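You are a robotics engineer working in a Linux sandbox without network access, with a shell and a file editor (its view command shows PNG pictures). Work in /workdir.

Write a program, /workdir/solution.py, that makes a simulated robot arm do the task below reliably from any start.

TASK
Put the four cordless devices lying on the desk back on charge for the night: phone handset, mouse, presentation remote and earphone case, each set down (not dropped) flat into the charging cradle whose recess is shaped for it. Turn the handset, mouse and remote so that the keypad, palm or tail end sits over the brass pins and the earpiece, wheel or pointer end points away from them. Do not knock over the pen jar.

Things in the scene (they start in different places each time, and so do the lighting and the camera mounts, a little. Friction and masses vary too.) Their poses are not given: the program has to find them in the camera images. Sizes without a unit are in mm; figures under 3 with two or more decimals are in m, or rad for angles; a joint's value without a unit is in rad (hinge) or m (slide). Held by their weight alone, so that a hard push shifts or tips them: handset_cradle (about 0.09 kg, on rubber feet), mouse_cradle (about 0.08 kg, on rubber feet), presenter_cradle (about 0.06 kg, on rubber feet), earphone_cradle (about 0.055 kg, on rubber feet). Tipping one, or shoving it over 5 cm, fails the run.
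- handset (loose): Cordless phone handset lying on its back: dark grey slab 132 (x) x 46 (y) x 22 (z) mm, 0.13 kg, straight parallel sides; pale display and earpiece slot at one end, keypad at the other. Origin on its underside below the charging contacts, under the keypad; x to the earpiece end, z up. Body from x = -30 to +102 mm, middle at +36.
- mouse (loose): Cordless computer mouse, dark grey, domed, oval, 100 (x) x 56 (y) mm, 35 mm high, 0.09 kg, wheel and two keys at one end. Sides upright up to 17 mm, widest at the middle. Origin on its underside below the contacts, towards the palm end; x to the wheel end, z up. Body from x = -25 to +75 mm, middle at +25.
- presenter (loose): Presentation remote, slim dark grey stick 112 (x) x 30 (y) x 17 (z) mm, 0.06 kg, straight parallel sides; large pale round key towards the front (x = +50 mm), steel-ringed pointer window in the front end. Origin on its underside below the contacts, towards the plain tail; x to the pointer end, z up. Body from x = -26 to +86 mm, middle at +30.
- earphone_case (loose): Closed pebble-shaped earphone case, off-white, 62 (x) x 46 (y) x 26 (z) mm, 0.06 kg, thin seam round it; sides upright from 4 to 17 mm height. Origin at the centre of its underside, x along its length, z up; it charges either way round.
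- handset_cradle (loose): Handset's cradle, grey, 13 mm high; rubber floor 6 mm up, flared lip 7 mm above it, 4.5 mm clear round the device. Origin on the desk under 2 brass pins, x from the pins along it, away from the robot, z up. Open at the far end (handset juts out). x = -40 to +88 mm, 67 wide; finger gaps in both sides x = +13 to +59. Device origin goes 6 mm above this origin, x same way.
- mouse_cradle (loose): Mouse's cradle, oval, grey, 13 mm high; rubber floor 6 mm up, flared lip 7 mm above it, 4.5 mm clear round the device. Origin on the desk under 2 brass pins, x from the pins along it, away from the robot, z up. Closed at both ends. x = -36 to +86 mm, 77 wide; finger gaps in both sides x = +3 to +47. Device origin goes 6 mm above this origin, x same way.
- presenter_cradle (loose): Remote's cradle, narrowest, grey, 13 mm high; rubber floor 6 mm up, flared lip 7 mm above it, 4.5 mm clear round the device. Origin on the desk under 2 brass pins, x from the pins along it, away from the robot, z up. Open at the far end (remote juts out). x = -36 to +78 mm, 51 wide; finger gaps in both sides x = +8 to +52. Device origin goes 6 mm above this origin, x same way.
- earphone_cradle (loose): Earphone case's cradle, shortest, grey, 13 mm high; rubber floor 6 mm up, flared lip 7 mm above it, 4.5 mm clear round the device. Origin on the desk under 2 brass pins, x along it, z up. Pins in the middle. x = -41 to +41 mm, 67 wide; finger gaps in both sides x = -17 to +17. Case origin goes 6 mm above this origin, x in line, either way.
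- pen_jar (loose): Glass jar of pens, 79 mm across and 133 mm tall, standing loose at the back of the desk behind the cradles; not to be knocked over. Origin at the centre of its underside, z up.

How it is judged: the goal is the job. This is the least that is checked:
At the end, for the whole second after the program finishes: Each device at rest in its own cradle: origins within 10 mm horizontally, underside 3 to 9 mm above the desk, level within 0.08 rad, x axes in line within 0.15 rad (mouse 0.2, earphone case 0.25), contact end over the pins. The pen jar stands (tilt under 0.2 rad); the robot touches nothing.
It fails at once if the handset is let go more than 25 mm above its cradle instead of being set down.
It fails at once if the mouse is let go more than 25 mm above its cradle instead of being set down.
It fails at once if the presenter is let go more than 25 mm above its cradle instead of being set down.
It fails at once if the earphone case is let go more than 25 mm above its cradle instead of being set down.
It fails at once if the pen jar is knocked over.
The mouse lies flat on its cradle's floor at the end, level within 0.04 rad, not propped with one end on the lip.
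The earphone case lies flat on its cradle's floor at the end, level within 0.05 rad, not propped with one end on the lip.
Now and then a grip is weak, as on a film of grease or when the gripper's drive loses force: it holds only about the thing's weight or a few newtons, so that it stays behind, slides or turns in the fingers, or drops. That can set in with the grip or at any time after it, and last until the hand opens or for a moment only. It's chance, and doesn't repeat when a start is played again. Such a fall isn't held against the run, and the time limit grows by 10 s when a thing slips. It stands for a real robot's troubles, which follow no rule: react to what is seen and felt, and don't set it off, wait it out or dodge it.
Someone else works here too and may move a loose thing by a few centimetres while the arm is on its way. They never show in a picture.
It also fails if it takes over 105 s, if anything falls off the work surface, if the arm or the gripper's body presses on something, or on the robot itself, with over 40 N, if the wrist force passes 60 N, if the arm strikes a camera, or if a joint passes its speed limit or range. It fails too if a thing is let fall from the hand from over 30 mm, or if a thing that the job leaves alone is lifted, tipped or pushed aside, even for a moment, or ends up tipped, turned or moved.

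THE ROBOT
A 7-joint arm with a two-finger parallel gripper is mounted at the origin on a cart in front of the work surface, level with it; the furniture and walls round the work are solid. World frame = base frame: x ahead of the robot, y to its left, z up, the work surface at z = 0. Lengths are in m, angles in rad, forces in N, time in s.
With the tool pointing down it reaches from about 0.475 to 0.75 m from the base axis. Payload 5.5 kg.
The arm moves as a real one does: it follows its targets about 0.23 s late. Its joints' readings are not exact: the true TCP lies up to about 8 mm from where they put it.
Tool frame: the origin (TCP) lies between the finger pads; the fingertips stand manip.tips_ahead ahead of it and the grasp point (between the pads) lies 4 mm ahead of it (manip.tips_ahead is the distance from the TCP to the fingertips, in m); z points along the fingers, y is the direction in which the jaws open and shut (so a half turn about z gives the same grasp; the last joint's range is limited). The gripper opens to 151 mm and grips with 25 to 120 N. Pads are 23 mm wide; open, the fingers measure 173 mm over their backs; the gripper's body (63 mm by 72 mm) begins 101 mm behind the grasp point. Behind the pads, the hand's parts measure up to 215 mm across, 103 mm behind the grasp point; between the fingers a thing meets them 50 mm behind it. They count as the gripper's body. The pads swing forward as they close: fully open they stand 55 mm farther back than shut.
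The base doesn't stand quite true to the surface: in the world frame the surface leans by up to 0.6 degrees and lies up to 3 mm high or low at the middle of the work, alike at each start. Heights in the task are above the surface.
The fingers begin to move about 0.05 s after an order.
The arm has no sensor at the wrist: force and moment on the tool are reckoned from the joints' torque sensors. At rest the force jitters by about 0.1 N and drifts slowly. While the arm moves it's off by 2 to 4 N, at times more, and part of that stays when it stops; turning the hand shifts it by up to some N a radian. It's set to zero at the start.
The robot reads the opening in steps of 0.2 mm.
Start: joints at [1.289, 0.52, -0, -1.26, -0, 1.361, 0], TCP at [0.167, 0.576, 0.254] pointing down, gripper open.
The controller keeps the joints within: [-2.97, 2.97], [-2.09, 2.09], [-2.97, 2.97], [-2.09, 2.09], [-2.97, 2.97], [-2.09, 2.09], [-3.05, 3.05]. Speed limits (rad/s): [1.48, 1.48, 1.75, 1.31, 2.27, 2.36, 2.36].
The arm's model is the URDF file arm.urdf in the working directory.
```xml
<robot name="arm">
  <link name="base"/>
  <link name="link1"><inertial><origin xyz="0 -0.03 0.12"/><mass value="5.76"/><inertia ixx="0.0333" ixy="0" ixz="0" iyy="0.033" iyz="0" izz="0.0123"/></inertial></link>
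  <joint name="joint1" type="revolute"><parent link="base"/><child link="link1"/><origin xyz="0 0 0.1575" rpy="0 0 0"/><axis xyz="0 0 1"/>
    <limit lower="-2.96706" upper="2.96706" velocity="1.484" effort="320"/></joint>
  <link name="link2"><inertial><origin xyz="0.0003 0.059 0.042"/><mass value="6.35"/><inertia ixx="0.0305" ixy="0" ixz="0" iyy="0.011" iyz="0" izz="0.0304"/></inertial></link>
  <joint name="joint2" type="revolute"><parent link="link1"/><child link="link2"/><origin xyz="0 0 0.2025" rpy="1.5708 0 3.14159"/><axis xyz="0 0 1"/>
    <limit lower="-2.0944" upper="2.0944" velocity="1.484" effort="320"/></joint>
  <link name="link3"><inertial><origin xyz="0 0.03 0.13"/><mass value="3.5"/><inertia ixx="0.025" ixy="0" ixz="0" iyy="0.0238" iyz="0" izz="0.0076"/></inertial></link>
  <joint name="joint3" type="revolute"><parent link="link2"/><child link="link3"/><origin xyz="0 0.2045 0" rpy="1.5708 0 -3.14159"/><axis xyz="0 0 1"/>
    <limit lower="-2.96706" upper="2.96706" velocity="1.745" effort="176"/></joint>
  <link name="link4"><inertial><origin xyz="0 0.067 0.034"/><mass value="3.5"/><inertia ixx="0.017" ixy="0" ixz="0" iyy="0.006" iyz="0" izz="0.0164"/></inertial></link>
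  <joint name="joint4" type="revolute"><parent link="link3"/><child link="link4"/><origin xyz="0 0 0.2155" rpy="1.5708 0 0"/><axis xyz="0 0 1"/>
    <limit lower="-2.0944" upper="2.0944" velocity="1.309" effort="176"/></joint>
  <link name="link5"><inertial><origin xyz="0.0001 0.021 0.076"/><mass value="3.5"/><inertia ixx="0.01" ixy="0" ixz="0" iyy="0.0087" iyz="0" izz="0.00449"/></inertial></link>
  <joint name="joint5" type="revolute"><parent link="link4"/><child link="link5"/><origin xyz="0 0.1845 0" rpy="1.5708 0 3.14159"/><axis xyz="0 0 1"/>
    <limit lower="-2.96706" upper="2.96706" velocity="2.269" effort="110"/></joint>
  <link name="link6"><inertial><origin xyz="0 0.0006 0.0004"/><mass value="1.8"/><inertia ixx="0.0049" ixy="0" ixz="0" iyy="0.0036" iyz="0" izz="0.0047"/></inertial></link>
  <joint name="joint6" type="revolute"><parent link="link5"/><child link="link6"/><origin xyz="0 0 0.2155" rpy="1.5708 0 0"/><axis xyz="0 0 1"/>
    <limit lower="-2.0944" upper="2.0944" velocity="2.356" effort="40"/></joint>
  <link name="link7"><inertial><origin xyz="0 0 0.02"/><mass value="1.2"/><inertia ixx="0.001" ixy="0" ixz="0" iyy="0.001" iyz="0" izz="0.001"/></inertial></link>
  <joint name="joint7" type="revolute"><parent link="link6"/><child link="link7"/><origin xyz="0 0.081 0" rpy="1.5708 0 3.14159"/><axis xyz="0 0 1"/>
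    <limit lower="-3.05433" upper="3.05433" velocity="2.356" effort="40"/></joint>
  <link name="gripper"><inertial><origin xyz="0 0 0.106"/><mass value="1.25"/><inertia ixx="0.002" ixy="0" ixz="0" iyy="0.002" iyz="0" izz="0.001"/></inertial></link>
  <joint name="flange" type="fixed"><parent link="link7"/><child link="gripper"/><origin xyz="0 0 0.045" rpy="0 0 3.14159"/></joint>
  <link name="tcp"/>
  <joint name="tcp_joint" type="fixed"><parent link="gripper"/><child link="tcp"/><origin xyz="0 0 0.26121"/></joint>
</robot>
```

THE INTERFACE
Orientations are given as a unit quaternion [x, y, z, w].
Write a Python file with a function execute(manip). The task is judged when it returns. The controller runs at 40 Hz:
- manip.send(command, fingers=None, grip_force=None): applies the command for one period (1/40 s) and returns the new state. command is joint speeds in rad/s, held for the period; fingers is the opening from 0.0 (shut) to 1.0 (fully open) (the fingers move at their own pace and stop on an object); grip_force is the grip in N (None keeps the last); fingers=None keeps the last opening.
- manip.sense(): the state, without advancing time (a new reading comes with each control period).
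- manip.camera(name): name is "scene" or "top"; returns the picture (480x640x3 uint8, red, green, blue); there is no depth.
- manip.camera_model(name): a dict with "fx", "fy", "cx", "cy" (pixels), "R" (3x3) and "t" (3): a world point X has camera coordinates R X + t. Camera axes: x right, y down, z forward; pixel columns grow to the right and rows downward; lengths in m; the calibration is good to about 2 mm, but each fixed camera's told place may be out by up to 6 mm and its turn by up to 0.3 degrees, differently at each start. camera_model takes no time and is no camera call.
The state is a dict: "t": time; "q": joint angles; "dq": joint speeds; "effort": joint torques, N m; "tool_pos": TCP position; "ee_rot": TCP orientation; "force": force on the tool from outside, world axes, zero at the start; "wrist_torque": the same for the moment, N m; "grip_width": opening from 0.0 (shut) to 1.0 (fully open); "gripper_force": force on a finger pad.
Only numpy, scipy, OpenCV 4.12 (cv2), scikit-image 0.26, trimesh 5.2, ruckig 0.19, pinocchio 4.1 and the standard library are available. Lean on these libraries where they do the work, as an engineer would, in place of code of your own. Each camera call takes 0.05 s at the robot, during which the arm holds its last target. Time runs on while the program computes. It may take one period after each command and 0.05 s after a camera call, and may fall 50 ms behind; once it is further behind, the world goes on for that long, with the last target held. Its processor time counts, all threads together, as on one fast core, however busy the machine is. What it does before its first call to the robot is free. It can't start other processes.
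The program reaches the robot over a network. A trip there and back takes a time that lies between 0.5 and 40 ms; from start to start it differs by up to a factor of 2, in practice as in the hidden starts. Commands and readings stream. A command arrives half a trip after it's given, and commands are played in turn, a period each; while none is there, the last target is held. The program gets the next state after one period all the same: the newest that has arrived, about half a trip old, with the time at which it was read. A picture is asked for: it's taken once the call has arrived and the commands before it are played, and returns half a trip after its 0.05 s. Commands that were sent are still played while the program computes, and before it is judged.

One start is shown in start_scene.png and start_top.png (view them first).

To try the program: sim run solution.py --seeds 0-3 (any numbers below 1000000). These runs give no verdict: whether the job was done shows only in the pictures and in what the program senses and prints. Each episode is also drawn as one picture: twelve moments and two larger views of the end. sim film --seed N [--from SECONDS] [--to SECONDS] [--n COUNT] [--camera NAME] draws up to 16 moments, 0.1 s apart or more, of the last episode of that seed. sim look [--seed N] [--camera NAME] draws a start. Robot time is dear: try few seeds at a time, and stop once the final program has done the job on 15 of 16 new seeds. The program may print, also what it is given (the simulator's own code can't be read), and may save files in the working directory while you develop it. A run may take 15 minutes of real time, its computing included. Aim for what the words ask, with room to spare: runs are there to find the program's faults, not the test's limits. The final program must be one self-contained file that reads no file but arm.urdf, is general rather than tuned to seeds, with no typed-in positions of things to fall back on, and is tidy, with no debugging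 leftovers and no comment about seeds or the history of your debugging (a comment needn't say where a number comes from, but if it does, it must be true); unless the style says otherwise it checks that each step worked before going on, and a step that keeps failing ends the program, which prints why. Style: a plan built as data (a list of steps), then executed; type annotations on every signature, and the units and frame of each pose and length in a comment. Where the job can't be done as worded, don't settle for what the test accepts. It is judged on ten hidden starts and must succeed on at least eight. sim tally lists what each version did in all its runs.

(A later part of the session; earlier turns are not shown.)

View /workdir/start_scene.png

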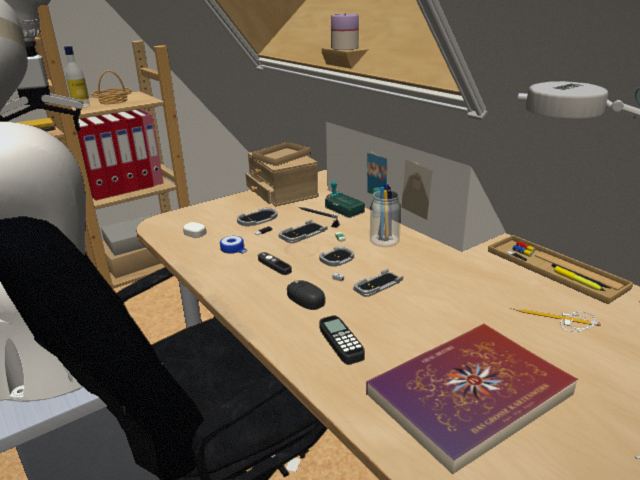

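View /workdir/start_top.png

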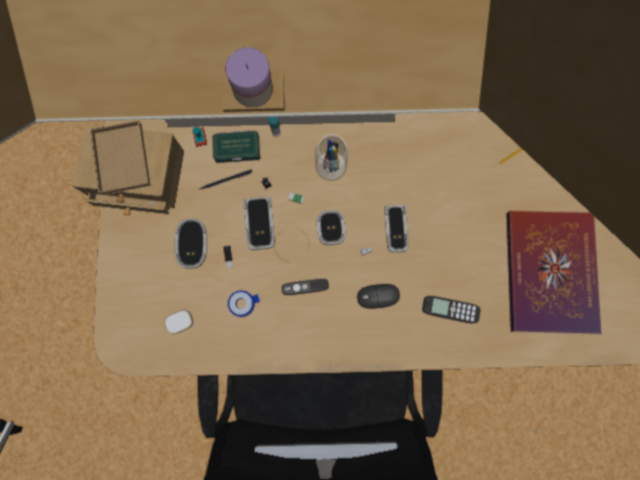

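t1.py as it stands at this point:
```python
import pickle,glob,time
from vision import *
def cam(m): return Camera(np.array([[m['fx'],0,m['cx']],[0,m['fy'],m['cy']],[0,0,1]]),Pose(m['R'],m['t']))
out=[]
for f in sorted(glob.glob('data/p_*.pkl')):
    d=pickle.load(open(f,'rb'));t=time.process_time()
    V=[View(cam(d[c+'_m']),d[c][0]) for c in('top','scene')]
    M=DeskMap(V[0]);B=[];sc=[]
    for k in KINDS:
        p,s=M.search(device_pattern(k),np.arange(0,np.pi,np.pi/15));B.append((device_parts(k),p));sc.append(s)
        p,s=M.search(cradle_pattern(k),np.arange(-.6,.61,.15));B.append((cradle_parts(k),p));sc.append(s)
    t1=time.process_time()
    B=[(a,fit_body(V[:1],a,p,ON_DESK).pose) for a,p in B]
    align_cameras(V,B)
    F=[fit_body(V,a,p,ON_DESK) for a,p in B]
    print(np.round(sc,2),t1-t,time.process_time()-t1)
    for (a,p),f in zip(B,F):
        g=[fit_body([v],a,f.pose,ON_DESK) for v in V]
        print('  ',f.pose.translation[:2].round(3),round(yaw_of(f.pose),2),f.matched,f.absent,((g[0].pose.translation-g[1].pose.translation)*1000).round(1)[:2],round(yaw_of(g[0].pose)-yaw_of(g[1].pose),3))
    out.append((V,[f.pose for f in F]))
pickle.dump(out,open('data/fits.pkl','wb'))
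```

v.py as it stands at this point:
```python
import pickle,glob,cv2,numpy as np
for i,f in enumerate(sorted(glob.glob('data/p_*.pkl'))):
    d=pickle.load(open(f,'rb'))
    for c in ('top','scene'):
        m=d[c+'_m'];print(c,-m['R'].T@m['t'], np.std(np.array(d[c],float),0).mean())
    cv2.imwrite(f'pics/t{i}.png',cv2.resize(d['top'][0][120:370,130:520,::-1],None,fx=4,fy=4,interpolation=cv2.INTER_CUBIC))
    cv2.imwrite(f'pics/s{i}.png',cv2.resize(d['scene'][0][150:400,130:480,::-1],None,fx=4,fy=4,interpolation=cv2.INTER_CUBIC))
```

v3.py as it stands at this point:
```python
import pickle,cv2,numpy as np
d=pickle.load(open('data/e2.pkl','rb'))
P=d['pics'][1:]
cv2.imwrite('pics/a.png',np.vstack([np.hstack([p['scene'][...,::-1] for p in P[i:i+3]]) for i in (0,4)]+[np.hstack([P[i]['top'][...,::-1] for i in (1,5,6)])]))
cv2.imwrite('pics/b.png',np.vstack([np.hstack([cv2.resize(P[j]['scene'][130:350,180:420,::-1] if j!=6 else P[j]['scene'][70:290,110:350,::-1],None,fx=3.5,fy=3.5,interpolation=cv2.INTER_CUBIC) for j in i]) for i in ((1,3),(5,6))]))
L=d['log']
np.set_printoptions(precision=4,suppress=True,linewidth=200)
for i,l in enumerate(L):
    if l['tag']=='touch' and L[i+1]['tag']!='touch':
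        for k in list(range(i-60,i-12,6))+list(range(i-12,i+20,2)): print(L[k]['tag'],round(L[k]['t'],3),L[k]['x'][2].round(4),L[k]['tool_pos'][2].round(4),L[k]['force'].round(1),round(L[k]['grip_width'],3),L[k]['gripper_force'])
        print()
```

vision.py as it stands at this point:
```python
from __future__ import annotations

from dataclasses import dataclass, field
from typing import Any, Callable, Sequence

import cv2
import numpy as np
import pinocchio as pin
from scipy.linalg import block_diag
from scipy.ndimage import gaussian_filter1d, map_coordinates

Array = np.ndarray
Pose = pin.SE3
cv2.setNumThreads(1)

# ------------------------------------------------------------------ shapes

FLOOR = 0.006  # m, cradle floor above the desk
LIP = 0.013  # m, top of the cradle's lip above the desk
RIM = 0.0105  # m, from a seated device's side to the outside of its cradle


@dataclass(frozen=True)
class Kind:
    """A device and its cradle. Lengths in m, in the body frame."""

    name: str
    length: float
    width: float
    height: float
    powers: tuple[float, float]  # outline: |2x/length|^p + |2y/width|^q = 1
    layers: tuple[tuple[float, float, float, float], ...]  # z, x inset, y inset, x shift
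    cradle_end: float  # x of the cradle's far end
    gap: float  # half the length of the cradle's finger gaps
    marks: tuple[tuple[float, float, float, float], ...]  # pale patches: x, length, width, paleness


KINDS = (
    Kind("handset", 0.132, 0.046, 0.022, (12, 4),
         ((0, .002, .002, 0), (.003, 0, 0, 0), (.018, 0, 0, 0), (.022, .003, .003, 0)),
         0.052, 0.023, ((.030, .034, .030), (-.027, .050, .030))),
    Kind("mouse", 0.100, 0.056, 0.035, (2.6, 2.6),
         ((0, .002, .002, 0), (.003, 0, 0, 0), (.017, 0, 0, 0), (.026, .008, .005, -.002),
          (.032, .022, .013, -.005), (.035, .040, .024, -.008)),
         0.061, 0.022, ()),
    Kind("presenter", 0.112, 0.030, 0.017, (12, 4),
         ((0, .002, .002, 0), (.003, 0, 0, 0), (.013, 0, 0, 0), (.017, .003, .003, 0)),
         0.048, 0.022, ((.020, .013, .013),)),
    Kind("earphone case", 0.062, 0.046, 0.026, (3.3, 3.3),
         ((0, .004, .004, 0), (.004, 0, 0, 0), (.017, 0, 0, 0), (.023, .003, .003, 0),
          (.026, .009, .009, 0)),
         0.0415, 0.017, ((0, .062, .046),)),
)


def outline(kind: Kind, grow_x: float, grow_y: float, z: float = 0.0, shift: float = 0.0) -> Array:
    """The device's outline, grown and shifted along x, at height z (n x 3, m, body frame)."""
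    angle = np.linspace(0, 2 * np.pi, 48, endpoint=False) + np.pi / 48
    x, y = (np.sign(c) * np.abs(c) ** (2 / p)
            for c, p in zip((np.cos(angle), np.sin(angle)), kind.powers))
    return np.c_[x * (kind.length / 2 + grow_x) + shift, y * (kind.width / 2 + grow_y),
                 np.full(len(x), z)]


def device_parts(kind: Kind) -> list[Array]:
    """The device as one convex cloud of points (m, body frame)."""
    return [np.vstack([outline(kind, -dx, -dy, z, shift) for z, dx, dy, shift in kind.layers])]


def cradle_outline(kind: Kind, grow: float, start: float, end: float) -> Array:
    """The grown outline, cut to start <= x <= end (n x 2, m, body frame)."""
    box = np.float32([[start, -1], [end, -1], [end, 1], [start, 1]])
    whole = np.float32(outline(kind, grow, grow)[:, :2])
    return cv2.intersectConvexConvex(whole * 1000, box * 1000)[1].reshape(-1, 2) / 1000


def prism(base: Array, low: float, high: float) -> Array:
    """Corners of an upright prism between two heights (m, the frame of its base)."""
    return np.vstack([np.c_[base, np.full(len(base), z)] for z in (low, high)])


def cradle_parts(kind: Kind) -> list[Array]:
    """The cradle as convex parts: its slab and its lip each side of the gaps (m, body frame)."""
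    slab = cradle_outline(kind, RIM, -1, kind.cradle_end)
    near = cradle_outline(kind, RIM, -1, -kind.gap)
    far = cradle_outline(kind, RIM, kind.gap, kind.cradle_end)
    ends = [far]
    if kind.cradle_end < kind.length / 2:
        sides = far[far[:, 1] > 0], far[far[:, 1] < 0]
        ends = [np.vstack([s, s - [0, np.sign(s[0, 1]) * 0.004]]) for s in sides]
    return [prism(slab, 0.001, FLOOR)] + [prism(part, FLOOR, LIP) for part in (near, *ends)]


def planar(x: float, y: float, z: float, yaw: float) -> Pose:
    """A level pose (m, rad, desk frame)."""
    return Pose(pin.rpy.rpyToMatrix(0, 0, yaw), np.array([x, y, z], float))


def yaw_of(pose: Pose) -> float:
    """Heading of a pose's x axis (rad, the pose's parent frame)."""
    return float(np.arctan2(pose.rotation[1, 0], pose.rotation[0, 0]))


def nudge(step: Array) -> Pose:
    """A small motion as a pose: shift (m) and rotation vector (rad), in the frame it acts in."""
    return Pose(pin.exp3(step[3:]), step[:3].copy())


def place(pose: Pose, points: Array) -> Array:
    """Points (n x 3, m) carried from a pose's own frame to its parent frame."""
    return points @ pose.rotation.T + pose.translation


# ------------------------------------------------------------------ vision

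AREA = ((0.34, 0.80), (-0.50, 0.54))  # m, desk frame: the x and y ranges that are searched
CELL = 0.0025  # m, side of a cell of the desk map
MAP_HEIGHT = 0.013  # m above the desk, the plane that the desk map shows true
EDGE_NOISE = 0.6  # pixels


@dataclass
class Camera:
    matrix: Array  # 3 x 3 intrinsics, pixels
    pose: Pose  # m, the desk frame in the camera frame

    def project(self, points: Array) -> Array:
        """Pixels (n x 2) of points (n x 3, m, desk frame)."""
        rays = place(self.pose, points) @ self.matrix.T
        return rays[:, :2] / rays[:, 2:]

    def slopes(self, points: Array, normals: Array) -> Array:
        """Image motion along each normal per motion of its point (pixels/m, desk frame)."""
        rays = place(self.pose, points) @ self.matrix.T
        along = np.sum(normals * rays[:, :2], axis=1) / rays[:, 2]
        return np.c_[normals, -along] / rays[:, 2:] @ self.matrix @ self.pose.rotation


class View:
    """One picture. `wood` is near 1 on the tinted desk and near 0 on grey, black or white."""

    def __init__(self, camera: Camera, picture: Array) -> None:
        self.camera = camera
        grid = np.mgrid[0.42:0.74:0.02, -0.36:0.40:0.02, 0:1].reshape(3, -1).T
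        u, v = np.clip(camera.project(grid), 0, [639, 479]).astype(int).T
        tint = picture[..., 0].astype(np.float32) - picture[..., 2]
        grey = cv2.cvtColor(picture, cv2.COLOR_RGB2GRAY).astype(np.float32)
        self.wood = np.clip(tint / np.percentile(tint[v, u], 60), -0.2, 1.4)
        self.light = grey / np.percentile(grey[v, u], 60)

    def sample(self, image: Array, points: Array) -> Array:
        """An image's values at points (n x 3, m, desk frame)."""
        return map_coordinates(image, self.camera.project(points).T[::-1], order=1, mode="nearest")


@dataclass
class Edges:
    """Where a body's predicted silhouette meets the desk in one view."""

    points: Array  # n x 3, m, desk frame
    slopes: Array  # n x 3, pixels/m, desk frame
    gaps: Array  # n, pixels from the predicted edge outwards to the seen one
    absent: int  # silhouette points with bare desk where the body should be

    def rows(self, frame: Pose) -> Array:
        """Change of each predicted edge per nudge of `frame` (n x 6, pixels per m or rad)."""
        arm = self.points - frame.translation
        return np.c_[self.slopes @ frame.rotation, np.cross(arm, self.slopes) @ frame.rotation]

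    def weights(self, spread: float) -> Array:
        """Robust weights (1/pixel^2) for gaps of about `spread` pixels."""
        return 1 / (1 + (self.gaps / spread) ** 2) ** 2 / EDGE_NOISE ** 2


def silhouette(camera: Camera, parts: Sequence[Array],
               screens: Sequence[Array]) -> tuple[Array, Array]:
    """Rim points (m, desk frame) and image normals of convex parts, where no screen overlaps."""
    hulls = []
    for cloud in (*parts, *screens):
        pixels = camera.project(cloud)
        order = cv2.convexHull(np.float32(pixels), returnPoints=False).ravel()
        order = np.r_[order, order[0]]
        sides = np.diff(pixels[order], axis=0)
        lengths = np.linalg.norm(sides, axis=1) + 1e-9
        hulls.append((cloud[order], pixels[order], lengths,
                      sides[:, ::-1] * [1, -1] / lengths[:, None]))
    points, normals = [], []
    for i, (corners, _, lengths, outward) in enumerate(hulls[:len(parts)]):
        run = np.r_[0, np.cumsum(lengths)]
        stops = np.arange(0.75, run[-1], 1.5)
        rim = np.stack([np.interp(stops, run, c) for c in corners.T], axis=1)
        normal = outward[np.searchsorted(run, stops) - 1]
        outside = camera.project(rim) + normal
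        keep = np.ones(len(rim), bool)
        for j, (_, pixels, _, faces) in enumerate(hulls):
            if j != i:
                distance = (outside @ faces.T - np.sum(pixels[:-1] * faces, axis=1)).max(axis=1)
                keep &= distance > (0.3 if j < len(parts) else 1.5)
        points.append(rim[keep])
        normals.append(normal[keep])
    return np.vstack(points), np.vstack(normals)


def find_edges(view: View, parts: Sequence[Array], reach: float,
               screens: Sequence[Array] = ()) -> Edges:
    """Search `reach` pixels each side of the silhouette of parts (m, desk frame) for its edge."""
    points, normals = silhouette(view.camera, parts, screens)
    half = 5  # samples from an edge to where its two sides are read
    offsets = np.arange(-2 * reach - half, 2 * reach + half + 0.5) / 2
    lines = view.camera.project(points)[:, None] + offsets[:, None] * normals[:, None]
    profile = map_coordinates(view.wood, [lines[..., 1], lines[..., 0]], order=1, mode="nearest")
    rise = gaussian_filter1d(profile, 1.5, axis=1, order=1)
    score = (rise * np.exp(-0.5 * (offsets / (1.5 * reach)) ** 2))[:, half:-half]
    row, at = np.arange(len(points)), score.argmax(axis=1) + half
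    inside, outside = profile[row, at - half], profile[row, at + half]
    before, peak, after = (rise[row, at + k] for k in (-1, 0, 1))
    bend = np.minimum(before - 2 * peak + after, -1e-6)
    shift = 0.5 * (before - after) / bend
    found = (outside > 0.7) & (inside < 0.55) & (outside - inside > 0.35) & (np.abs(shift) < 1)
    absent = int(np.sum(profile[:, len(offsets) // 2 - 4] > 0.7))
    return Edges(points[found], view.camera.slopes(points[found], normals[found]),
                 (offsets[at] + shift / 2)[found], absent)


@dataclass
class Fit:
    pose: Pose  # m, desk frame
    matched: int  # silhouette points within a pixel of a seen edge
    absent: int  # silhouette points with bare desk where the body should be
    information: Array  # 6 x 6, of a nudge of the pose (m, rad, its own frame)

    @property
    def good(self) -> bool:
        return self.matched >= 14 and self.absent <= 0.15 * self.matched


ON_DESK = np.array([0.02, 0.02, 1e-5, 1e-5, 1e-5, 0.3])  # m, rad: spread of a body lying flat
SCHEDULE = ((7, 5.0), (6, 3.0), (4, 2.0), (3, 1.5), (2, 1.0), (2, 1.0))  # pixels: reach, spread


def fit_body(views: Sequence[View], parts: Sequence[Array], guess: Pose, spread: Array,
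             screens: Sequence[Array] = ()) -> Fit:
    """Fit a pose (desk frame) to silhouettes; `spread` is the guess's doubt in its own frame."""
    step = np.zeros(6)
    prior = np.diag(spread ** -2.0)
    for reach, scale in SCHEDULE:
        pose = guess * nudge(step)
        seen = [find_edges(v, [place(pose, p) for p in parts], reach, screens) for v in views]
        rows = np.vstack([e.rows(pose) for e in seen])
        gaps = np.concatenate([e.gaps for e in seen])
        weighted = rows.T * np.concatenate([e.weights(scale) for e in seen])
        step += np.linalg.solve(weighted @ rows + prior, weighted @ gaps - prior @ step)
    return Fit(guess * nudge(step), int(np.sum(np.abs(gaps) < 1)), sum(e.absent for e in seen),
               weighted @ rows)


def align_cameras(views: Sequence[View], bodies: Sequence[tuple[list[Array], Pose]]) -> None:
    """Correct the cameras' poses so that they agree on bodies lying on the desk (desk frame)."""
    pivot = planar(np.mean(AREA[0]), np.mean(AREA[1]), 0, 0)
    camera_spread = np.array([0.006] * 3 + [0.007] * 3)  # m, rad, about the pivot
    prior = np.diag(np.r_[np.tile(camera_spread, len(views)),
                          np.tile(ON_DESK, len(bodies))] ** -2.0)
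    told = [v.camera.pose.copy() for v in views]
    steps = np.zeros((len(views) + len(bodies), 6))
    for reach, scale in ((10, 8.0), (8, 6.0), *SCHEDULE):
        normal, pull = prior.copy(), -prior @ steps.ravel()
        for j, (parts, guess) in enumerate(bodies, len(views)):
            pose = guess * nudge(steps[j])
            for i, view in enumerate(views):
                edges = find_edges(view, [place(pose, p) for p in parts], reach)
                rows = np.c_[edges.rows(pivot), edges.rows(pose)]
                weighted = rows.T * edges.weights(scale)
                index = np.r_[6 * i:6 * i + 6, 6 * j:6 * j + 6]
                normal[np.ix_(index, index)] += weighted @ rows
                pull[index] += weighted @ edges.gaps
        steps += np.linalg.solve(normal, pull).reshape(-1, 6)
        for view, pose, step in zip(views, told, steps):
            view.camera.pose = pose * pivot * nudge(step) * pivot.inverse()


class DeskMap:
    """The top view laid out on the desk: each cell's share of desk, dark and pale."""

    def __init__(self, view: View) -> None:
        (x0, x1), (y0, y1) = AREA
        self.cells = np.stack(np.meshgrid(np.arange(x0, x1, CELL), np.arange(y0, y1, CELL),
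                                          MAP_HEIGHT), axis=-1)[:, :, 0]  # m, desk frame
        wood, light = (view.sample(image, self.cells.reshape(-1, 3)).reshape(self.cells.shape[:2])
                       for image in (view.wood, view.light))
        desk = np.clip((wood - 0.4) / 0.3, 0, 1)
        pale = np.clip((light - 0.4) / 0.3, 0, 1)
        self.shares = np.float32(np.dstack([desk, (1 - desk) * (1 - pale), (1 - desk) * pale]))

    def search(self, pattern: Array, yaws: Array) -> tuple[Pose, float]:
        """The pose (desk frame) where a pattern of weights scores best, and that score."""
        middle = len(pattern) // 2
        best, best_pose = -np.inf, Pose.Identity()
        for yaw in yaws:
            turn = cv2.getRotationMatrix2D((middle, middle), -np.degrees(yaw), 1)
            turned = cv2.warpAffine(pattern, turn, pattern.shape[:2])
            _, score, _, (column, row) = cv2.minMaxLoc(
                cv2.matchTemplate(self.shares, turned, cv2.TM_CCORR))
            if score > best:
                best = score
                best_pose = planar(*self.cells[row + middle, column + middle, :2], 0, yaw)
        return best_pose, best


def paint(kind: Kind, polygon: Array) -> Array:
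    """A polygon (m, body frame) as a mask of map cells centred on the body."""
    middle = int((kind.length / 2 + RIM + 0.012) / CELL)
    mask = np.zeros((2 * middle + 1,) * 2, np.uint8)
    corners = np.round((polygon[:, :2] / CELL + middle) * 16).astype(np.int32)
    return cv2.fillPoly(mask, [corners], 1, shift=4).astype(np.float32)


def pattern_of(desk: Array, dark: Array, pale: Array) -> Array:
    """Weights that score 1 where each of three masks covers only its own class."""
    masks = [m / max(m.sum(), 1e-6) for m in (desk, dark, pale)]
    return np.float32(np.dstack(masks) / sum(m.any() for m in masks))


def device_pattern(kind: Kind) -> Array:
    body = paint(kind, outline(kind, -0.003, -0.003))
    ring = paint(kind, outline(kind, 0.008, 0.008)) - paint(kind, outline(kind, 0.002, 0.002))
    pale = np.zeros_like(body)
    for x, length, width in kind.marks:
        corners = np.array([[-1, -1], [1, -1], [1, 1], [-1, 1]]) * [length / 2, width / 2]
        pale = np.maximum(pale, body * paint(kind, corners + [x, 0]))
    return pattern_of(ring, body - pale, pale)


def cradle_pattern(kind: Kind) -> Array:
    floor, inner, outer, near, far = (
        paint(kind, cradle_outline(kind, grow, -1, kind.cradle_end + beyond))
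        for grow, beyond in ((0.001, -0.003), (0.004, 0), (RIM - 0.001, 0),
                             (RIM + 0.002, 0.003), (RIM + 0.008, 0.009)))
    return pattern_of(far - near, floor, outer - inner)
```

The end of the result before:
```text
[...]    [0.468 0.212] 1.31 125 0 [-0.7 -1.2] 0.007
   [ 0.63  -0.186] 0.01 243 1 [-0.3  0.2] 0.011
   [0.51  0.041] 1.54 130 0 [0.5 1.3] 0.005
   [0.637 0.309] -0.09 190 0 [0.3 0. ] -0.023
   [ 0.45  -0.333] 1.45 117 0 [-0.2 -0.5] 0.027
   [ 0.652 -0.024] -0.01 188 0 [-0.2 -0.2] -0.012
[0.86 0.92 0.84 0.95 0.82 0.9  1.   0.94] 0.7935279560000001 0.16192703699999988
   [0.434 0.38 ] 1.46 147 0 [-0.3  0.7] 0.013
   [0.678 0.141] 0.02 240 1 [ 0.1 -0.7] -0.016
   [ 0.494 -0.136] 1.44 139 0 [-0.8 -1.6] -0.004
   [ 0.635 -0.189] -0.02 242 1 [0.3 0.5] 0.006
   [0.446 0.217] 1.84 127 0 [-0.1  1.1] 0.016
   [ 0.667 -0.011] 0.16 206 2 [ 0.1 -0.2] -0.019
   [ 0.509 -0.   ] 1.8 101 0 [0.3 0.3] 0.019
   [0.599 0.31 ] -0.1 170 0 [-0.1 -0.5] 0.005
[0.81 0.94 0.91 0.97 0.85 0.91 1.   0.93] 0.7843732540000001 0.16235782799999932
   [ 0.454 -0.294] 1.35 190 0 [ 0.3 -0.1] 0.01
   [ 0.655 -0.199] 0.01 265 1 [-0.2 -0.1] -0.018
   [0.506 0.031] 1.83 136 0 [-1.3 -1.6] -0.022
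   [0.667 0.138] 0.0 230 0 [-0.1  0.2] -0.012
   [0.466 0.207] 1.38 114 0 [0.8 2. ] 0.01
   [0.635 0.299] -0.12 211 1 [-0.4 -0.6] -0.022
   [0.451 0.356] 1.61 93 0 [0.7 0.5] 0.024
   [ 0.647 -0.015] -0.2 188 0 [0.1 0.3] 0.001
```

```bash
cd /workdir; cat > t2.py <<'E'
import pickle,dataclasses,sys
import vision
from vision import *
from scipy.optimize import minimize
D=pickle.load(open('data/fits.pkl','rb'))
vision.SCHEDULE=((2,1.),(2,1.))
def cost(parts,j):
    c=[];n=0
    for V,P in D:
        f=fit_body(V,parts,P[j],ON_DESK)
        for v in V:
            g=find_edges(v,[place(f.pose,p) for p in parts],3).gaps
            c.append(np.log1p((g/.5)**2))
    return np.concatenate(c).mean()
i=int(sys.argv[1]);k=KINDS[i]
L=np.array(k.layers)
idx=[(r,c) for r in range(len(L)) for c in ((1,2,3) if (i==1 and r>2) else (1,2)) if L[r,1]>0]
def mk(x):
    l=L.copy()
    for (r,c),v in zip(idx,x[2:]): l[r,c]+=v*.002
    return dataclasses.replace(k,powers=tuple(np.array(k.powers)*np.exp(x[:2]*.3)),layers=tuple(map(tuple,l)))
n=2+len(idx)
print(k.name,cost(device_parts(k),2*i),cost(cradle_parts(k),2*i+1))
r=minimize(lambda x:cost(device_parts(mk(x)),2*i)+.001*x@x,np.zeros(n),method='Powell',options=dict(xtol=.05,ftol=.005,maxfev=900))
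k2=mk(r.x);print(r.fun,np.round(k2.powers,2),(np.array(k2.layers)*1000).round(1),cost(cradle_parts(k2),2*i+1))
E
for i in 0 1 2 3; do OMP_NUM_THREADS=1 python3 t2.py $i > data/o$i & done; wait; cat data/o?
cat > t3.py <<'E'
import pickle,glob
from vision import *
D=pickle.load(open('data/fits.pkl','rb'));fs=sorted(glob.glob('data/p_*.pkl'))
rows=[]
for s in (1,4):
  V,P=D[s];d=pickle.load(open(fs[s],'rb'))
  for v,c in zip(V,('top','scene')):
    for o in (0,1):
      r=[]
      for i,k in enumerate(KINDS):
        parts=(device_parts,cradle_parts)[o](k);p=fit_body(V,parts,P[2*i+o],ON_DESK).pose
        u=v.camera.project(p.translation[None])[0].astype(int)-[36,36 if c=='top' else 30];h=72 if c=='top' else 50
        im=cv2.resize(d[c][0][u[1]:u[1]+h,u[0]:u[0]+72,::-1],None,fx=7,fy=7,interpolation=cv2.INTER_CUBIC)
        pts,_=silhouette(v.camera,[place(p,q) for q in parts],())
        for q in (v.camera.project(pts)-u+.5)*7-.5: cv2.circle(im,tuple(q.round().astype(int)),1,(0,0,255),-1)
        r.append(im)
      rows.append(np.hstack(r))
cv2.imwrite('pics/a.png',np.vstack(rows[:4]))
E
python3 t3.py
```

View /workdir/pics/a.png

```text
handset 0.40882216840393365 0.2255299338623861
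0.20638855060834807 [3.26 7.09] [[ 0.   1.5  1.2  0. ]
 [ 3.   0.   0.   0. ]
 [18.   0.   0.   0. ]
 [22.   3.7  3.4  0. ]] 0.42359635997303585
mouse 0.31550067160409645 0.2493932775128306
0.1603940627527741 [2.33 2.63] [[ 0.   2.6  1.7  0. ]
 [ 3.   0.   0.   0. ]
 [17.   0.   0.   0. ]
 [26.   5.   2.7 -2.2]
 [32.  22.  13.  -5. ]
 [35.  40.  24.  -8. ]] 0.4095838591288186
presenter 0.4965907601562918 0.21100957291873607
0.1934006163877816 [2.12 6.37] [[ 0.   1.   0.9  0. ]
 [ 3.   0.   0.   0. ]
 [13.   0.   0.   0. ]
 [17.   4.5  3.2  0. ]] 0.5538528793850553
earphone case 0.18449413214616323 0.1913490989191937
0.0737298071770211 [3.33 3.2 ] [[ 0.   2.5  2.1  0. ]
 [ 4.   0.   0.   0. ]
 [17.   0.   0.   0. ]
 [23.   1.9  2.1  0. ]
 [26.   7.6  8.9  0. ]] 0.1889570485394681
```

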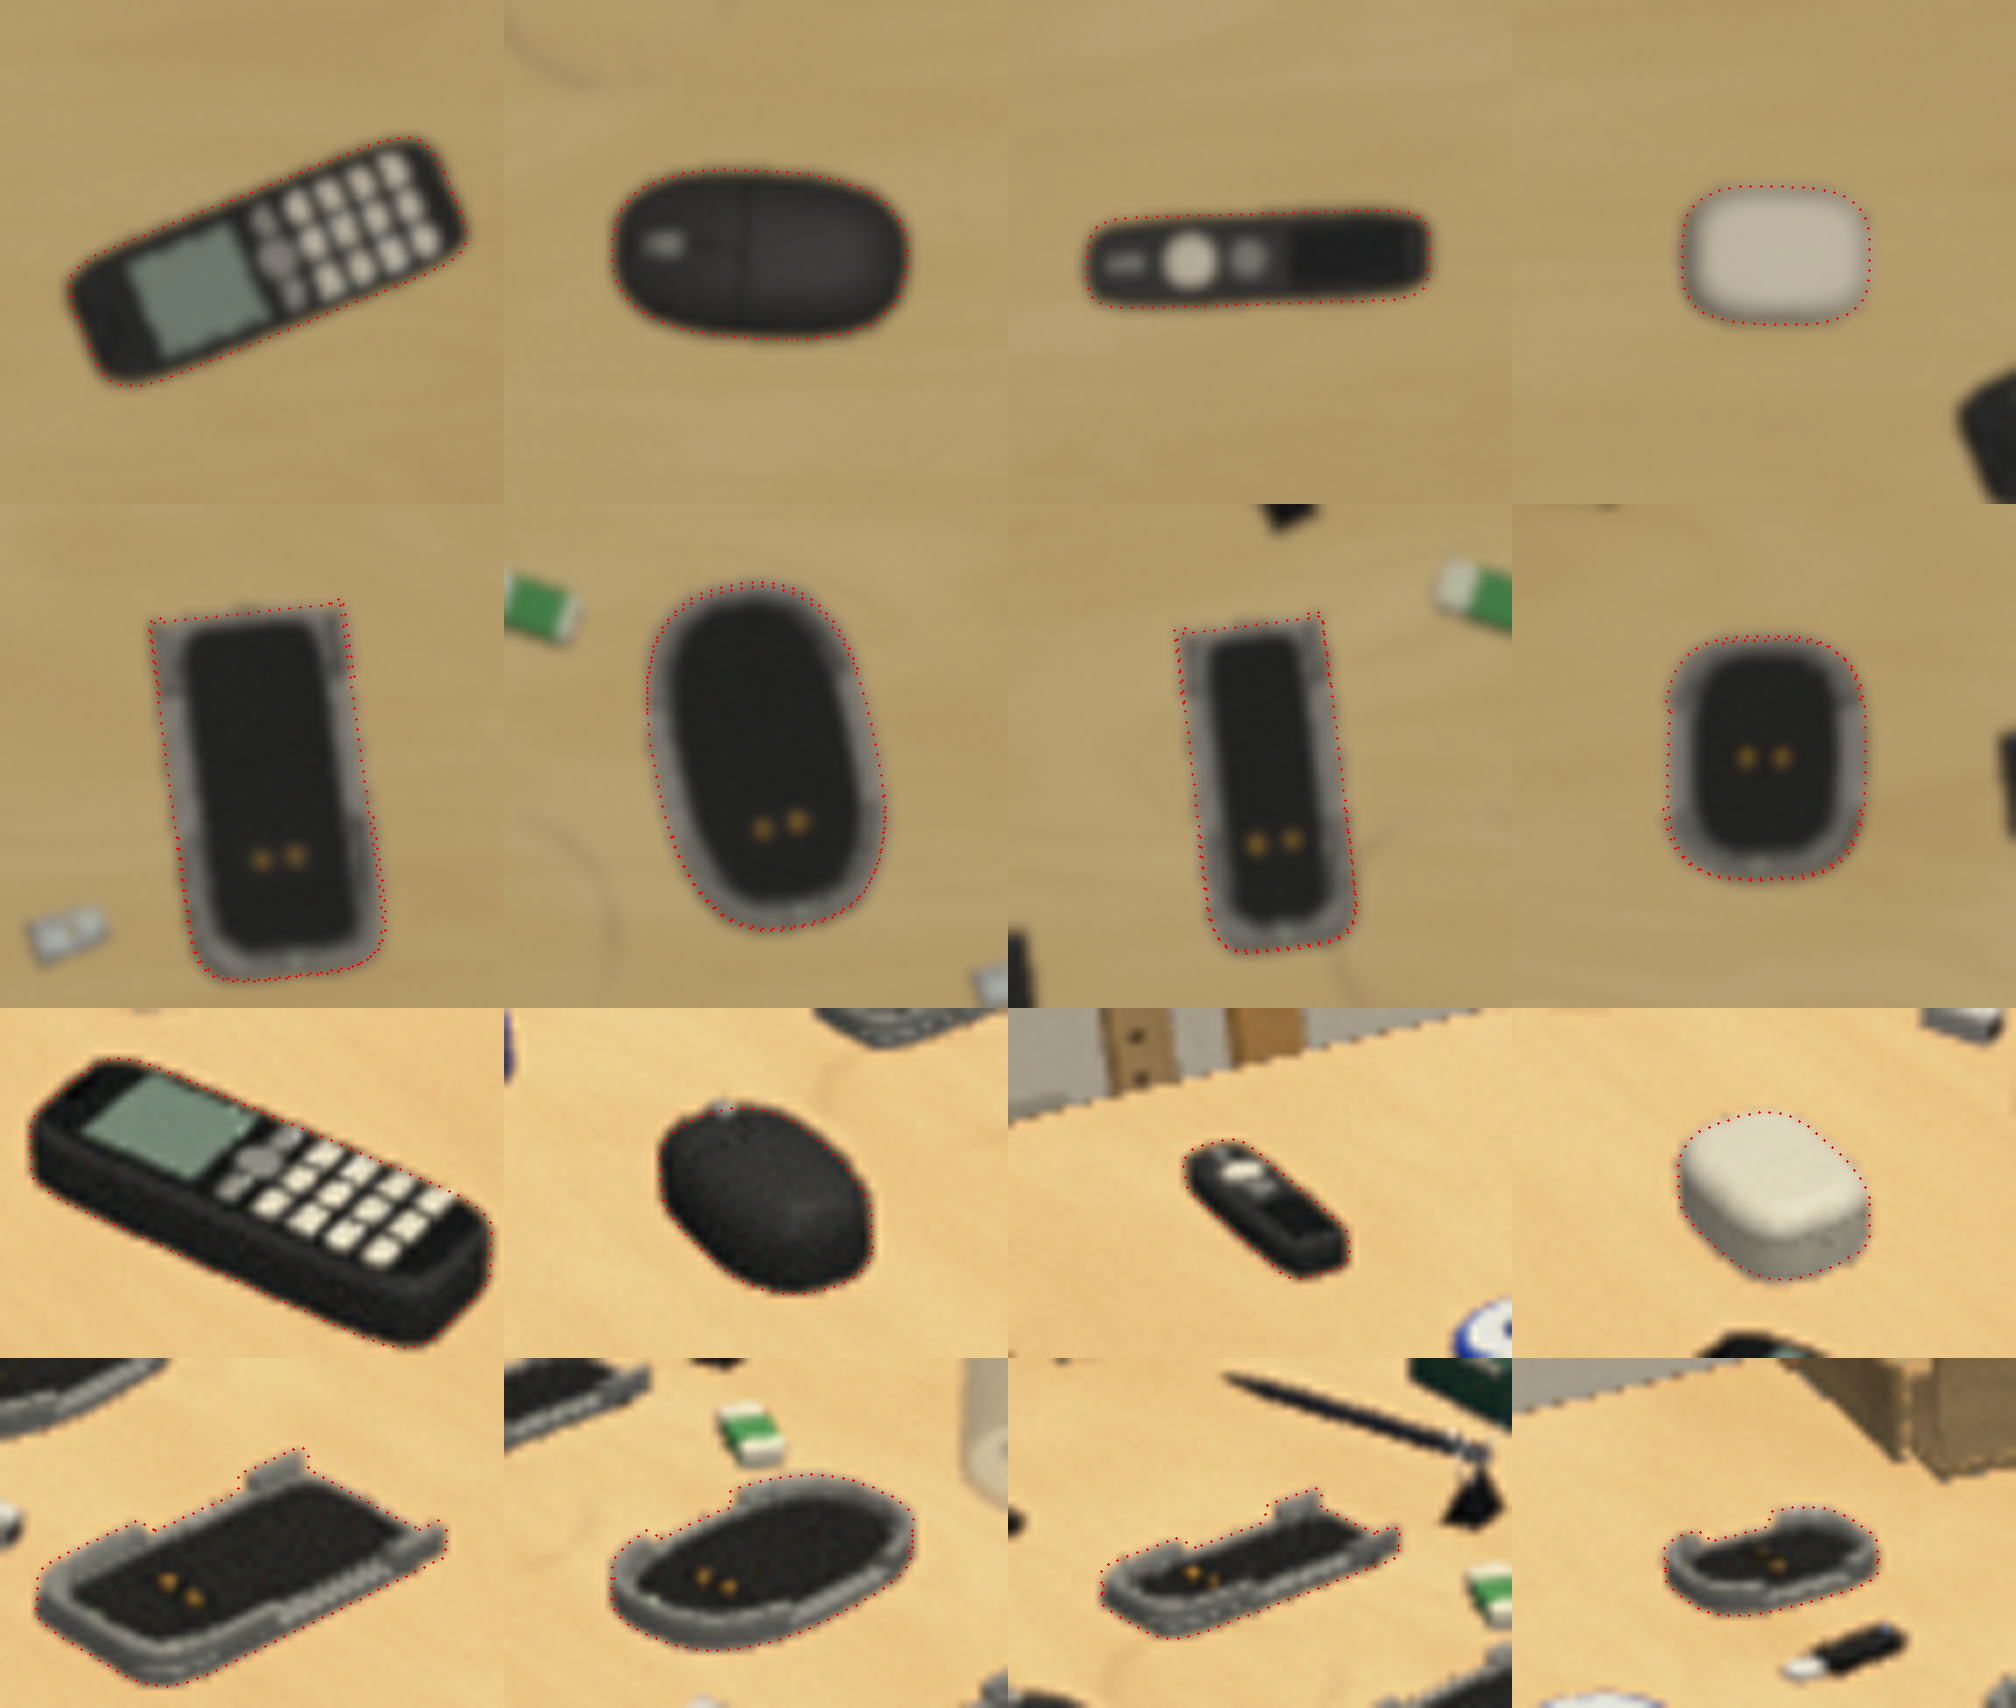

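```bash
cd /workdir; python3 - <<'E'
s=open('vision.py').read()
s=s.replace("    powers: tuple[float, float]  # outline: |2x/length|^p + |2y/width|^q = 1\n","    corner: tuple[float, float, float]  # superelliptic corners: x radius, y radius, power\n")
s=s.replace("0.022, (12, 4)","0.022, (.012, .012, 2)").replace("0.017, (12, 4)","0.017, (.011, .011, 2)").replace("(2.6, 2.6)","(.05, .028, 2.5)").replace("(3.3, 3.3)","(.031, .023, 3.2)")
a=s.index("    angle = np.linspace(0, 2 * np.pi, 48");b=s.index("def device_parts")
s=s[:a]+'''    radius_x, radius_y, power = kind.corner
    angle = np.linspace(1e-4, np.pi / 2 - 1e-4, 11)
    unit = np.c_[np.cos(angle), np.sin(angle)] ** (2 / power)
    normal = unit ** (power - 1) / [radius_x, radius_y]
    normal /= np.linalg.norm(normal, axis=1, keepdims=True)
    quarter = ([kind.length / 2, kind.width / 2] + (unit - 1) * [radius_x, radius_y]
               + normal * [grow_x, grow_y])
    half = np.vstack([quarter, quarter[::-1] * [-1, 1]])
    return np.c_[np.vstack([half, -half]) + [shift, 0], np.full(2 * len(half), z)]


'''+s[b:]
s=s.replace("(offsets[at] + shift / 2)[found]","(offsets[at] + shift / 2)[found] + EDGE_BIAS").replace("EDGE_NOISE = 0.6","EDGE_BIAS = 0.0\nEDGE_NOISE = 0.6")
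s=s.replace("(.032, .022, .013, -.005), (.035, .040, .024, -.008))","(.032, .018, .011, -.004))")
open('vision.py','w').write(s)
E
cat > t2.py <<'E'
import pickle,dataclasses,sys
import vision
from vision import *
from scipy.optimize import minimize
D=pickle.load(open('data/fits.pkl','rb'))
vision.SCHEDULE=((2,1.),(2,1.))
def cost(parts,j,rep=False):
    c=[[],[]]
    for V,P in D:
        f=fit_body(V,parts,P[j],ON_DESK)
        for i,v in enumerate(V):
            c[i].append(find_edges(v,[place(f.pose,p) for p in parts],3).gaps)
    c=[np.concatenate(x) for x in c]
    if rep: return [(np.median(x).round(2),x.std().round(2)) for x in c]
    return np.log1p((np.concatenate(c)/.5)**2).mean()
i=int(sys.argv[1]);k=KINDS[i]
L=np.array(k.layers)
idx=[(r,c) for r in range(len(L)) for c in ((1,2,3) if (i==1 and r>2) else (1,2)) if L[r,1]>0]
def mk(x):
    l=L.copy();vision.EDGE_BIAS=x[3]*.2
    for (r,c),v in zip(idx,x[4:]): l[r,c]+=v*.002
    c=np.minimum(np.array(k.corner)*np.exp(x[:3]*.2),[k.length/2,k.width/2,9])
    return dataclasses.replace(k,corner=tuple(c),layers=tuple(map(tuple,l)))
n=4+len(idx)
print(k.name,cost(device_parts(k),2*i,1),cost(cradle_parts(k),2*i+1,1))
r=minimize(lambda x:cost(device_parts(mk(x)),2*i)+.3*cost(cradle_parts(mk(x)),2*i+1)+.001*x@x,np.zeros(n),method='Powell',options=dict(xtol=.05,ftol=.005,maxfev=700))
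k2=mk(r.x);print(r.fun,vision.EDGE_BIAS,np.round(k2.corner,4),(np.array(k2.layers)*1000).round(1),cost(device_parts(k2),2*i,1),cost(cradle_parts(k2),2*i+1,1))
E
export OMP_NUM_THREADS=1; python3 t1.py >/dev/null; for i in 0 1 2 3; do python3 t2.py $i > data/o$i & done; wait; cat data/o? | sed 's/np.float64//g'
```

```text
handset [((-0.48), (0.31)), ((-0.28), (0.31))] [((-0.0), (0.37)), ((-0.19), (0.42))]
0.3009286971921606 0.37106859535828024 [0.0193 0.0088 1.6998] [[ 0.   1.   0.8  0. ]
 [ 3.   0.   0.   0. ]
 [18.   0.   0.   0. ]
 [22.   3.   2.9  0. ]] [((-0.1), (0.15)), ((-0.01), (0.16))] [((0.39), (0.45)), ((0.2), (0.46))]
mouse [((-0.26), (0.18)), ((0.04), (0.33))] [((0.33), (0.29)), ((0.01), (0.45))]
0.2591502531545318 0.2763525887205226 [0.05   0.0261 2.5798] [[ 0.   2.3  1.6  0. ]
 [ 3.   0.   0.   0. ]
 [17.   0.   0.   0. ]
 [26.   5.   2.6 -2.4]
 [32.  18.3  8.7 -5.7]] [((-0.13), (0.1)), ((0.01), (0.21))] [((0.39), (0.23)), ((0.18), (0.39))]
presenter [((-0.45), (0.31)), ((-0.22), (0.26))] [((-0.01), (0.42)), ((-0.16), (0.45))]
0.28819471080990655 0.33989178633716216 [0.0189 0.0073 1.7198] [[ 0.   0.7  0.7  0. ]
 [ 3.   0.   0.   0. ]
 [13.   0.   0.   0. ]
 [17.   3.8  2.6  0. ]] [((-0.1), (0.13)), ((0.0), (0.15))] [((0.36), (0.47)), ((0.19), (0.45))]
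earphone case [((0.03), (0.13)), ((0.19), (0.2))] [((0.25), (0.28)), ((-0.05), (0.35))]
0.1606550791826879 -0.04528906999098185 [0.031  0.0221 3.1062] [[ 0.   3.   2.4  0. ]
 [ 4.   0.   0.   0. ]
 [17.   0.   0.   0. ]
 [23.   2.4  2.4  0. ]
 [26.   7.8  8.9  0. ]] [((-0.0), (0.14)), ((-0.04), (0.13))] [((0.22), (0.28)), ((-0.09), (0.34))]
```

```bash
cd /workdir; export OMP_NUM_THREADS=1; python3 - <<'E'
s=open('vision.py').read()
s=s.replace("(.012, .012, 2)","(.018, .009, 1.8)").replace("(.011, .011, 2)","(.018, .0075, 1.8)").replace("(.05, .028, 2.5)","(.050, .027, 2.6)").replace("(.031, .023, 3.2)","(.031, .022, 3.1)")
s=s.replace("((0, .002, .002, 0), (.003, 0, 0, 0), (.018","((0, .001, .001, 0), (.003, 0, 0, 0), (.018").replace("((0, .002, .002, 0), (.003, 0, 0, 0), (.013","((0, .001, .001, 0), (.003, 0, 0, 0), (.013")
s=s.replace("(.026, .008, .005, -.002)","(.026, .005, .0026, -.0024)").replace("(.032, .018, .011, -.004)","(.032, .018, .009, -.0055)").replace("(0, .004, .004, 0)","(0, .003, .0025, 0)").replace("(.023, .003, .003, 0)","(.023, .0024, .0024, 0)")
s=s.replace("        tint = picture[..., 0].astype(np.float32) - picture[..., 2]","        tint = LINEAR[picture[..., 0]] - LINEAR[picture[..., 2]]").replace("EDGE_BIAS = 0.0","import os\nLINEAR = np.linspace(0, 1, 256, dtype=np.float32) ** float(os.environ.get('G',1))\nEDGE_BIAS = 0.0")
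open('vision.py','w').write(s)
E
sed '/^i=int/,$d' t2.py > t4.py; cat >> t4.py <<'E'
for i,k in enumerate(KINDS): print(k.name,cost(device_parts(k),2*i,1),cost(cradle_parts(k),2*i+1,1))
E
for g in 1 1.6 2.2; do G=$g python3 t1.py | grep '^\[0' | head -3; python3 t4.py | sed 's/np.float64//g'; done
```

```text
[0.83 0.9  0.97 0.91 0.88 0.86 1.   0.92] 0.8604709540000001 0.16481111999999998
[0.85 0.87 0.98 0.9  0.88 0.89 0.99 0.92] 0.838941607 0.1728303699999998
[0.86 0.92 0.95 0.9  0.91 0.91 0.99 0.93] 0.8348945729999997 0.16610410200000025
handset [((-0.44), (0.18)), ((-0.29), (0.19))] [((0.06), (0.42)), ((-0.13), (0.48))]
mouse [((-0.34), (0.12)), ((-0.16), (0.21))] [((0.22), (0.23)), ((-0.02), (0.43))]
presenter [((-0.42), (0.17)), ((-0.23), (0.17))] [((0.05), (0.46)), ((-0.12), (0.45))]
earphone case [((0.08), (0.13)), ((0.05), (0.14))] [((0.31), (0.28)), ((-0.02), (0.38))]
[0.83 0.91 0.97 0.92 0.88 0.88 1.   0.92] 0.833440073 0.17558013400000005
[0.85 0.88 0.98 0.92 0.88 0.91 0.94 0.93] 0.8343409419999999 0.1680037940000001
[0.86 0.93 0.95 0.91 0.91 0.92 0.99 0.93] 0.8631602439999999 0.18118609900000004
handset [((-0.22), (0.15)), ((-0.19), (0.17))] [((0.02), (0.41)), ((-0.13), (0.41))]
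mouse [((-0.1), (0.1)), ((-0.1), (0.2))] [((0.16), (0.23)), ((-0.03), (0.4))]
presenter [((-0.19), (0.14)), ((-0.12), (0.16))] [((0.04), (0.45)), ((-0.09), (0.43))]
earphone case [((0.08), (0.19)), ((0.03), (0.14))] [((0.29), (0.29)), ((-0.0), (0.34))]
[0.83 0.92 0.97 0.92 0.87 0.88 1.   0.92] 0.8121925560000001 0.16280401700000002
[0.84 0.89 0.98 0.92 0.86 0.91 0.88 0.93] 0.7875601879999998 0.17400767100000003
[0.86 0.94 0.94 0.91 0.91 0.93 0.98 0.93] 0.8194437050000003 0.172687319
handset [((-0.1), (0.17)), ((-0.17), (0.19))] [((0.01), (0.4)), ((-0.13), (0.41))]
mouse [((0.02), (0.12)), ((-0.05), (0.21))] [((0.12), (0.24)), ((-0.05), (0.37))]
presenter [((-0.04), (0.14)), ((-0.08), (0.18))] [((0.04), (0.45)), ((-0.06), (0.41))]
earphone case [((0.08), (0.36)), ((0.0), (0.14))] [((0.27), (0.3)), ((-0.01), (0.35))]
```

```bash
cd /workdir; cat > t5.py <<'E'
import pickle,glob
from vision import *
D=pickle.load(open('data/fits.pkl','rb'));fs=sorted(glob.glob('data/p_*.pkl'))
for (V,P),f in zip(D,fs):
  d=pickle.load(open(f,'rb'));o=[]
  for v,c in zip(V,('top','scene')):
    g=np.mgrid[0.42:0.74:0.02, -0.36:0.40:0.02, 0:1].reshape(3, -1).T
    u=v.camera.project(g).astype(int);desk=np.median(d[c][0][u[:,1],u[:,0]],0)
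    u=v.camera.project(P[6].translation[None]+[0,0,.026])[0].astype(int);w=d[c][0][u[1]-2:u[1]+3,u[0]-2:u[0]+3].mean((0,1))
    o+=[desk,w.round(),((w/desk)/(w/desk)[0]).round(2)[1:]]
  print(*o)
E
python3 t5.py
```

```text
[185.  152.  110.5] [176. 171. 162.] [1.18 1.55] [238. 212. 155.] [228. 224. 213.] [1.11 1.43]
[179. 155. 106.] [190. 180. 161.] [1.1  1.43] [234. 198. 134.] [222. 215. 188.] [1.14 1.48]
[185. 156. 118.] [208. 206. 193.] [1.18 1.46] [239. 210. 152.] [227. 224. 212.] [1.12 1.46]
[186. 153. 114.] [204. 198. 193.] [1.18 1.54] [233. 204. 149.] [221. 220. 208.] [1.14 1.47]
[164. 140. 111.] [184. 187. 196.] [1.19 1.58] [228. 202. 158.] [244. 246. 234.] [1.14 1.38]
[162. 138. 107.] [182. 184. 188.] [1.18 1.56] [231. 205. 157.] [245. 242. 231.] [1.11 1.39]
[163. 139. 108.] [182. 183. 187.] [1.17 1.55] [212. 181. 136.] [217. 215. 202.] [1.16 1.45]
[169. 142. 109.] [190. 190. 193.] [1.19 1.58] [230. 201. 151.] [243. 241. 232.] [1.13 1.45]
```

```bash
cd /workdir; export OMP_NUM_THREADS=1; python3 - <<'E'
s=open('vision.py').read()
a=s.index("        tint = LINEAR");b=s.index("    def sample")
s=s[:a]+'''        red, green, blue = cv2.split(cv2.LUT(picture, LINEAR))
        red, green, blue = (c / np.percentile(c[v, u], 60) for c in (red, green, blue))
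        self.wood = np.clip((GREY_BLUENESS * red - blue) / (GREY_BLUENESS - 1), -0.3, 1.4)
        self.light = np.sqrt(green)  # 1 on the desk

'''+s[b:]
s=s.replace("import os\n","").replace("float(os.environ.get('G',1))\nEDGE_BIAS = 0.0","2.2  # pixel value to linear light\nGREY_BLUENESS = 2.44  # blue-to-red ratio of grey things over that of the desk, in linear light").replace(" + EDGE_BIAS","")
s=s.replace("desk = np.clip((wood - 0.4) / 0.3, 0, 1)","desk = np.clip((wood - 0.3) / 0.3, 0, 1)").replace("(light - 0.4)","(light - 0.35)")
open('vision.py','w').write(s)
E
python3 t1.py | grep '^\[0'; python3 t4.py | sed 's/np.float64//g'
sed '/^i=int/,$d' t2.py > t6.py; cat >> t6.py <<'E'
i=int(sys.argv[1]);kind=KINDS[i]
def mk(x):
    x=x*.001
    k=dataclasses.replace(kind,corner=tuple(np.minimum(np.array(kind.corner)*np.exp(x[7:10]*150),[kind.length/2,kind.width/2,9])))
    slab = cradle_outline(k, RIM+x[0], -1, kind.cradle_end+x[5] if i in(0,2) else 1)
    near = cradle_outline(k, RIM+x[1], -1, -kind.gap-x[2])
    far = cradle_outline(k, RIM+x[1], kind.gap+x[2], kind.cradle_end+x[5] if i in(0,2) else 1)
    ends = [far]
    if kind.cradle_end < kind.length / 2:
        sides = far[far[:, 1] > 0], far[far[:, 1] < 0]
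        ends = [np.vstack([s, s - [0, np.sign(s[0, 1]) * 0.004]]) for s in sides]
    return [prism(slab, 0.001+x[3], FLOOR+x[4])] + [prism(part, FLOOR, LIP+x[6]) for part in (near, *ends)]
r=minimize(lambda x:cost(mk(x),2*i+1)+.002*x@x,np.zeros(10),method='Powell',options=dict(xtol=.05,ftol=.005,maxfev=500))
print(kind.name,r.x.round(1),cost(mk(r.x),2*i+1,1))
E
for i in 0 1 2 3; do python3 t6.py $i > data/o$i & done; wait; cat data/o? | sed 's/np.float64//g'
```

```text
[0.83 0.92 0.96 0.94 0.88 0.89 1.   0.94] 0.8356271529999999 0.1634124990000001
[0.85 0.89 0.98 0.93 0.88 0.91 0.99 0.94] 0.8510254530000001 0.1761906729999998
[0.87 0.94 0.93 0.92 0.9  0.92 0.99 0.94] 0.8434867439999998 0.16398149900000014
[0.83 0.93 0.93 0.93 0.86 0.93 1.   0.94] 0.7910437720000001 0.16300009799999948
[0.81 0.85 0.87 0.89 0.8  0.89 0.95 0.91] 0.783366494 0.15127315500000016
[0.84 0.91 0.92 0.96 0.84 0.9  0.99 0.95] 0.7547381509999997 0.15041191300000012
[0.84 0.9  0.8  0.94 0.8  0.88 1.   0.95] 0.7914924430000001 0.16290724799999978
[0.79 0.94 0.89 0.96 0.83 0.91 0.99 0.94] 0.8084311930000005 0.16191504599999895
handset [((-0.1), (0.16)), ((-0.16), (0.18))] [((0.01), (0.4)), ((-0.13), (0.41))]
mouse [((0.02), (0.12)), ((-0.05), (0.21))] [((0.13), (0.24)), ((-0.05), (0.37))]
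presenter [((-0.04), (0.14)), ((-0.08), (0.18))] [((0.04), (0.45)), ((-0.07), (0.42))]
earphone case [((0.03), (0.33)), ((-0.0), (0.14))] [((0.27), (0.3)), ((0.0), (0.35))]
handset [-0.   0.   0.8  0.5  0.4 -0.9 -0.8 -0.7 -2.3  2.7] [((0.01), (0.22)), ((-0.04), (0.26))]
mouse [-0.1  0.2  1.8  0.3 -0.4 -0.  -0.7 -0.6 -0.2  0. ] [((-0.03), (0.18)), ((-0.0), (0.22))]
presenter [-0.1  0.1  1.9  0.4 -0.1 -0.2 -0.7 -1.  -3.3  3. ] [((0.01), (0.22)), ((0.0), (0.26))]
earphone case [-0.3  0.3  2.   0.3  0.1  0.  -0.5 -1.6 -0.8 -0.2] [((0.0), (0.18)), ((-0.0), (0.19))]
```

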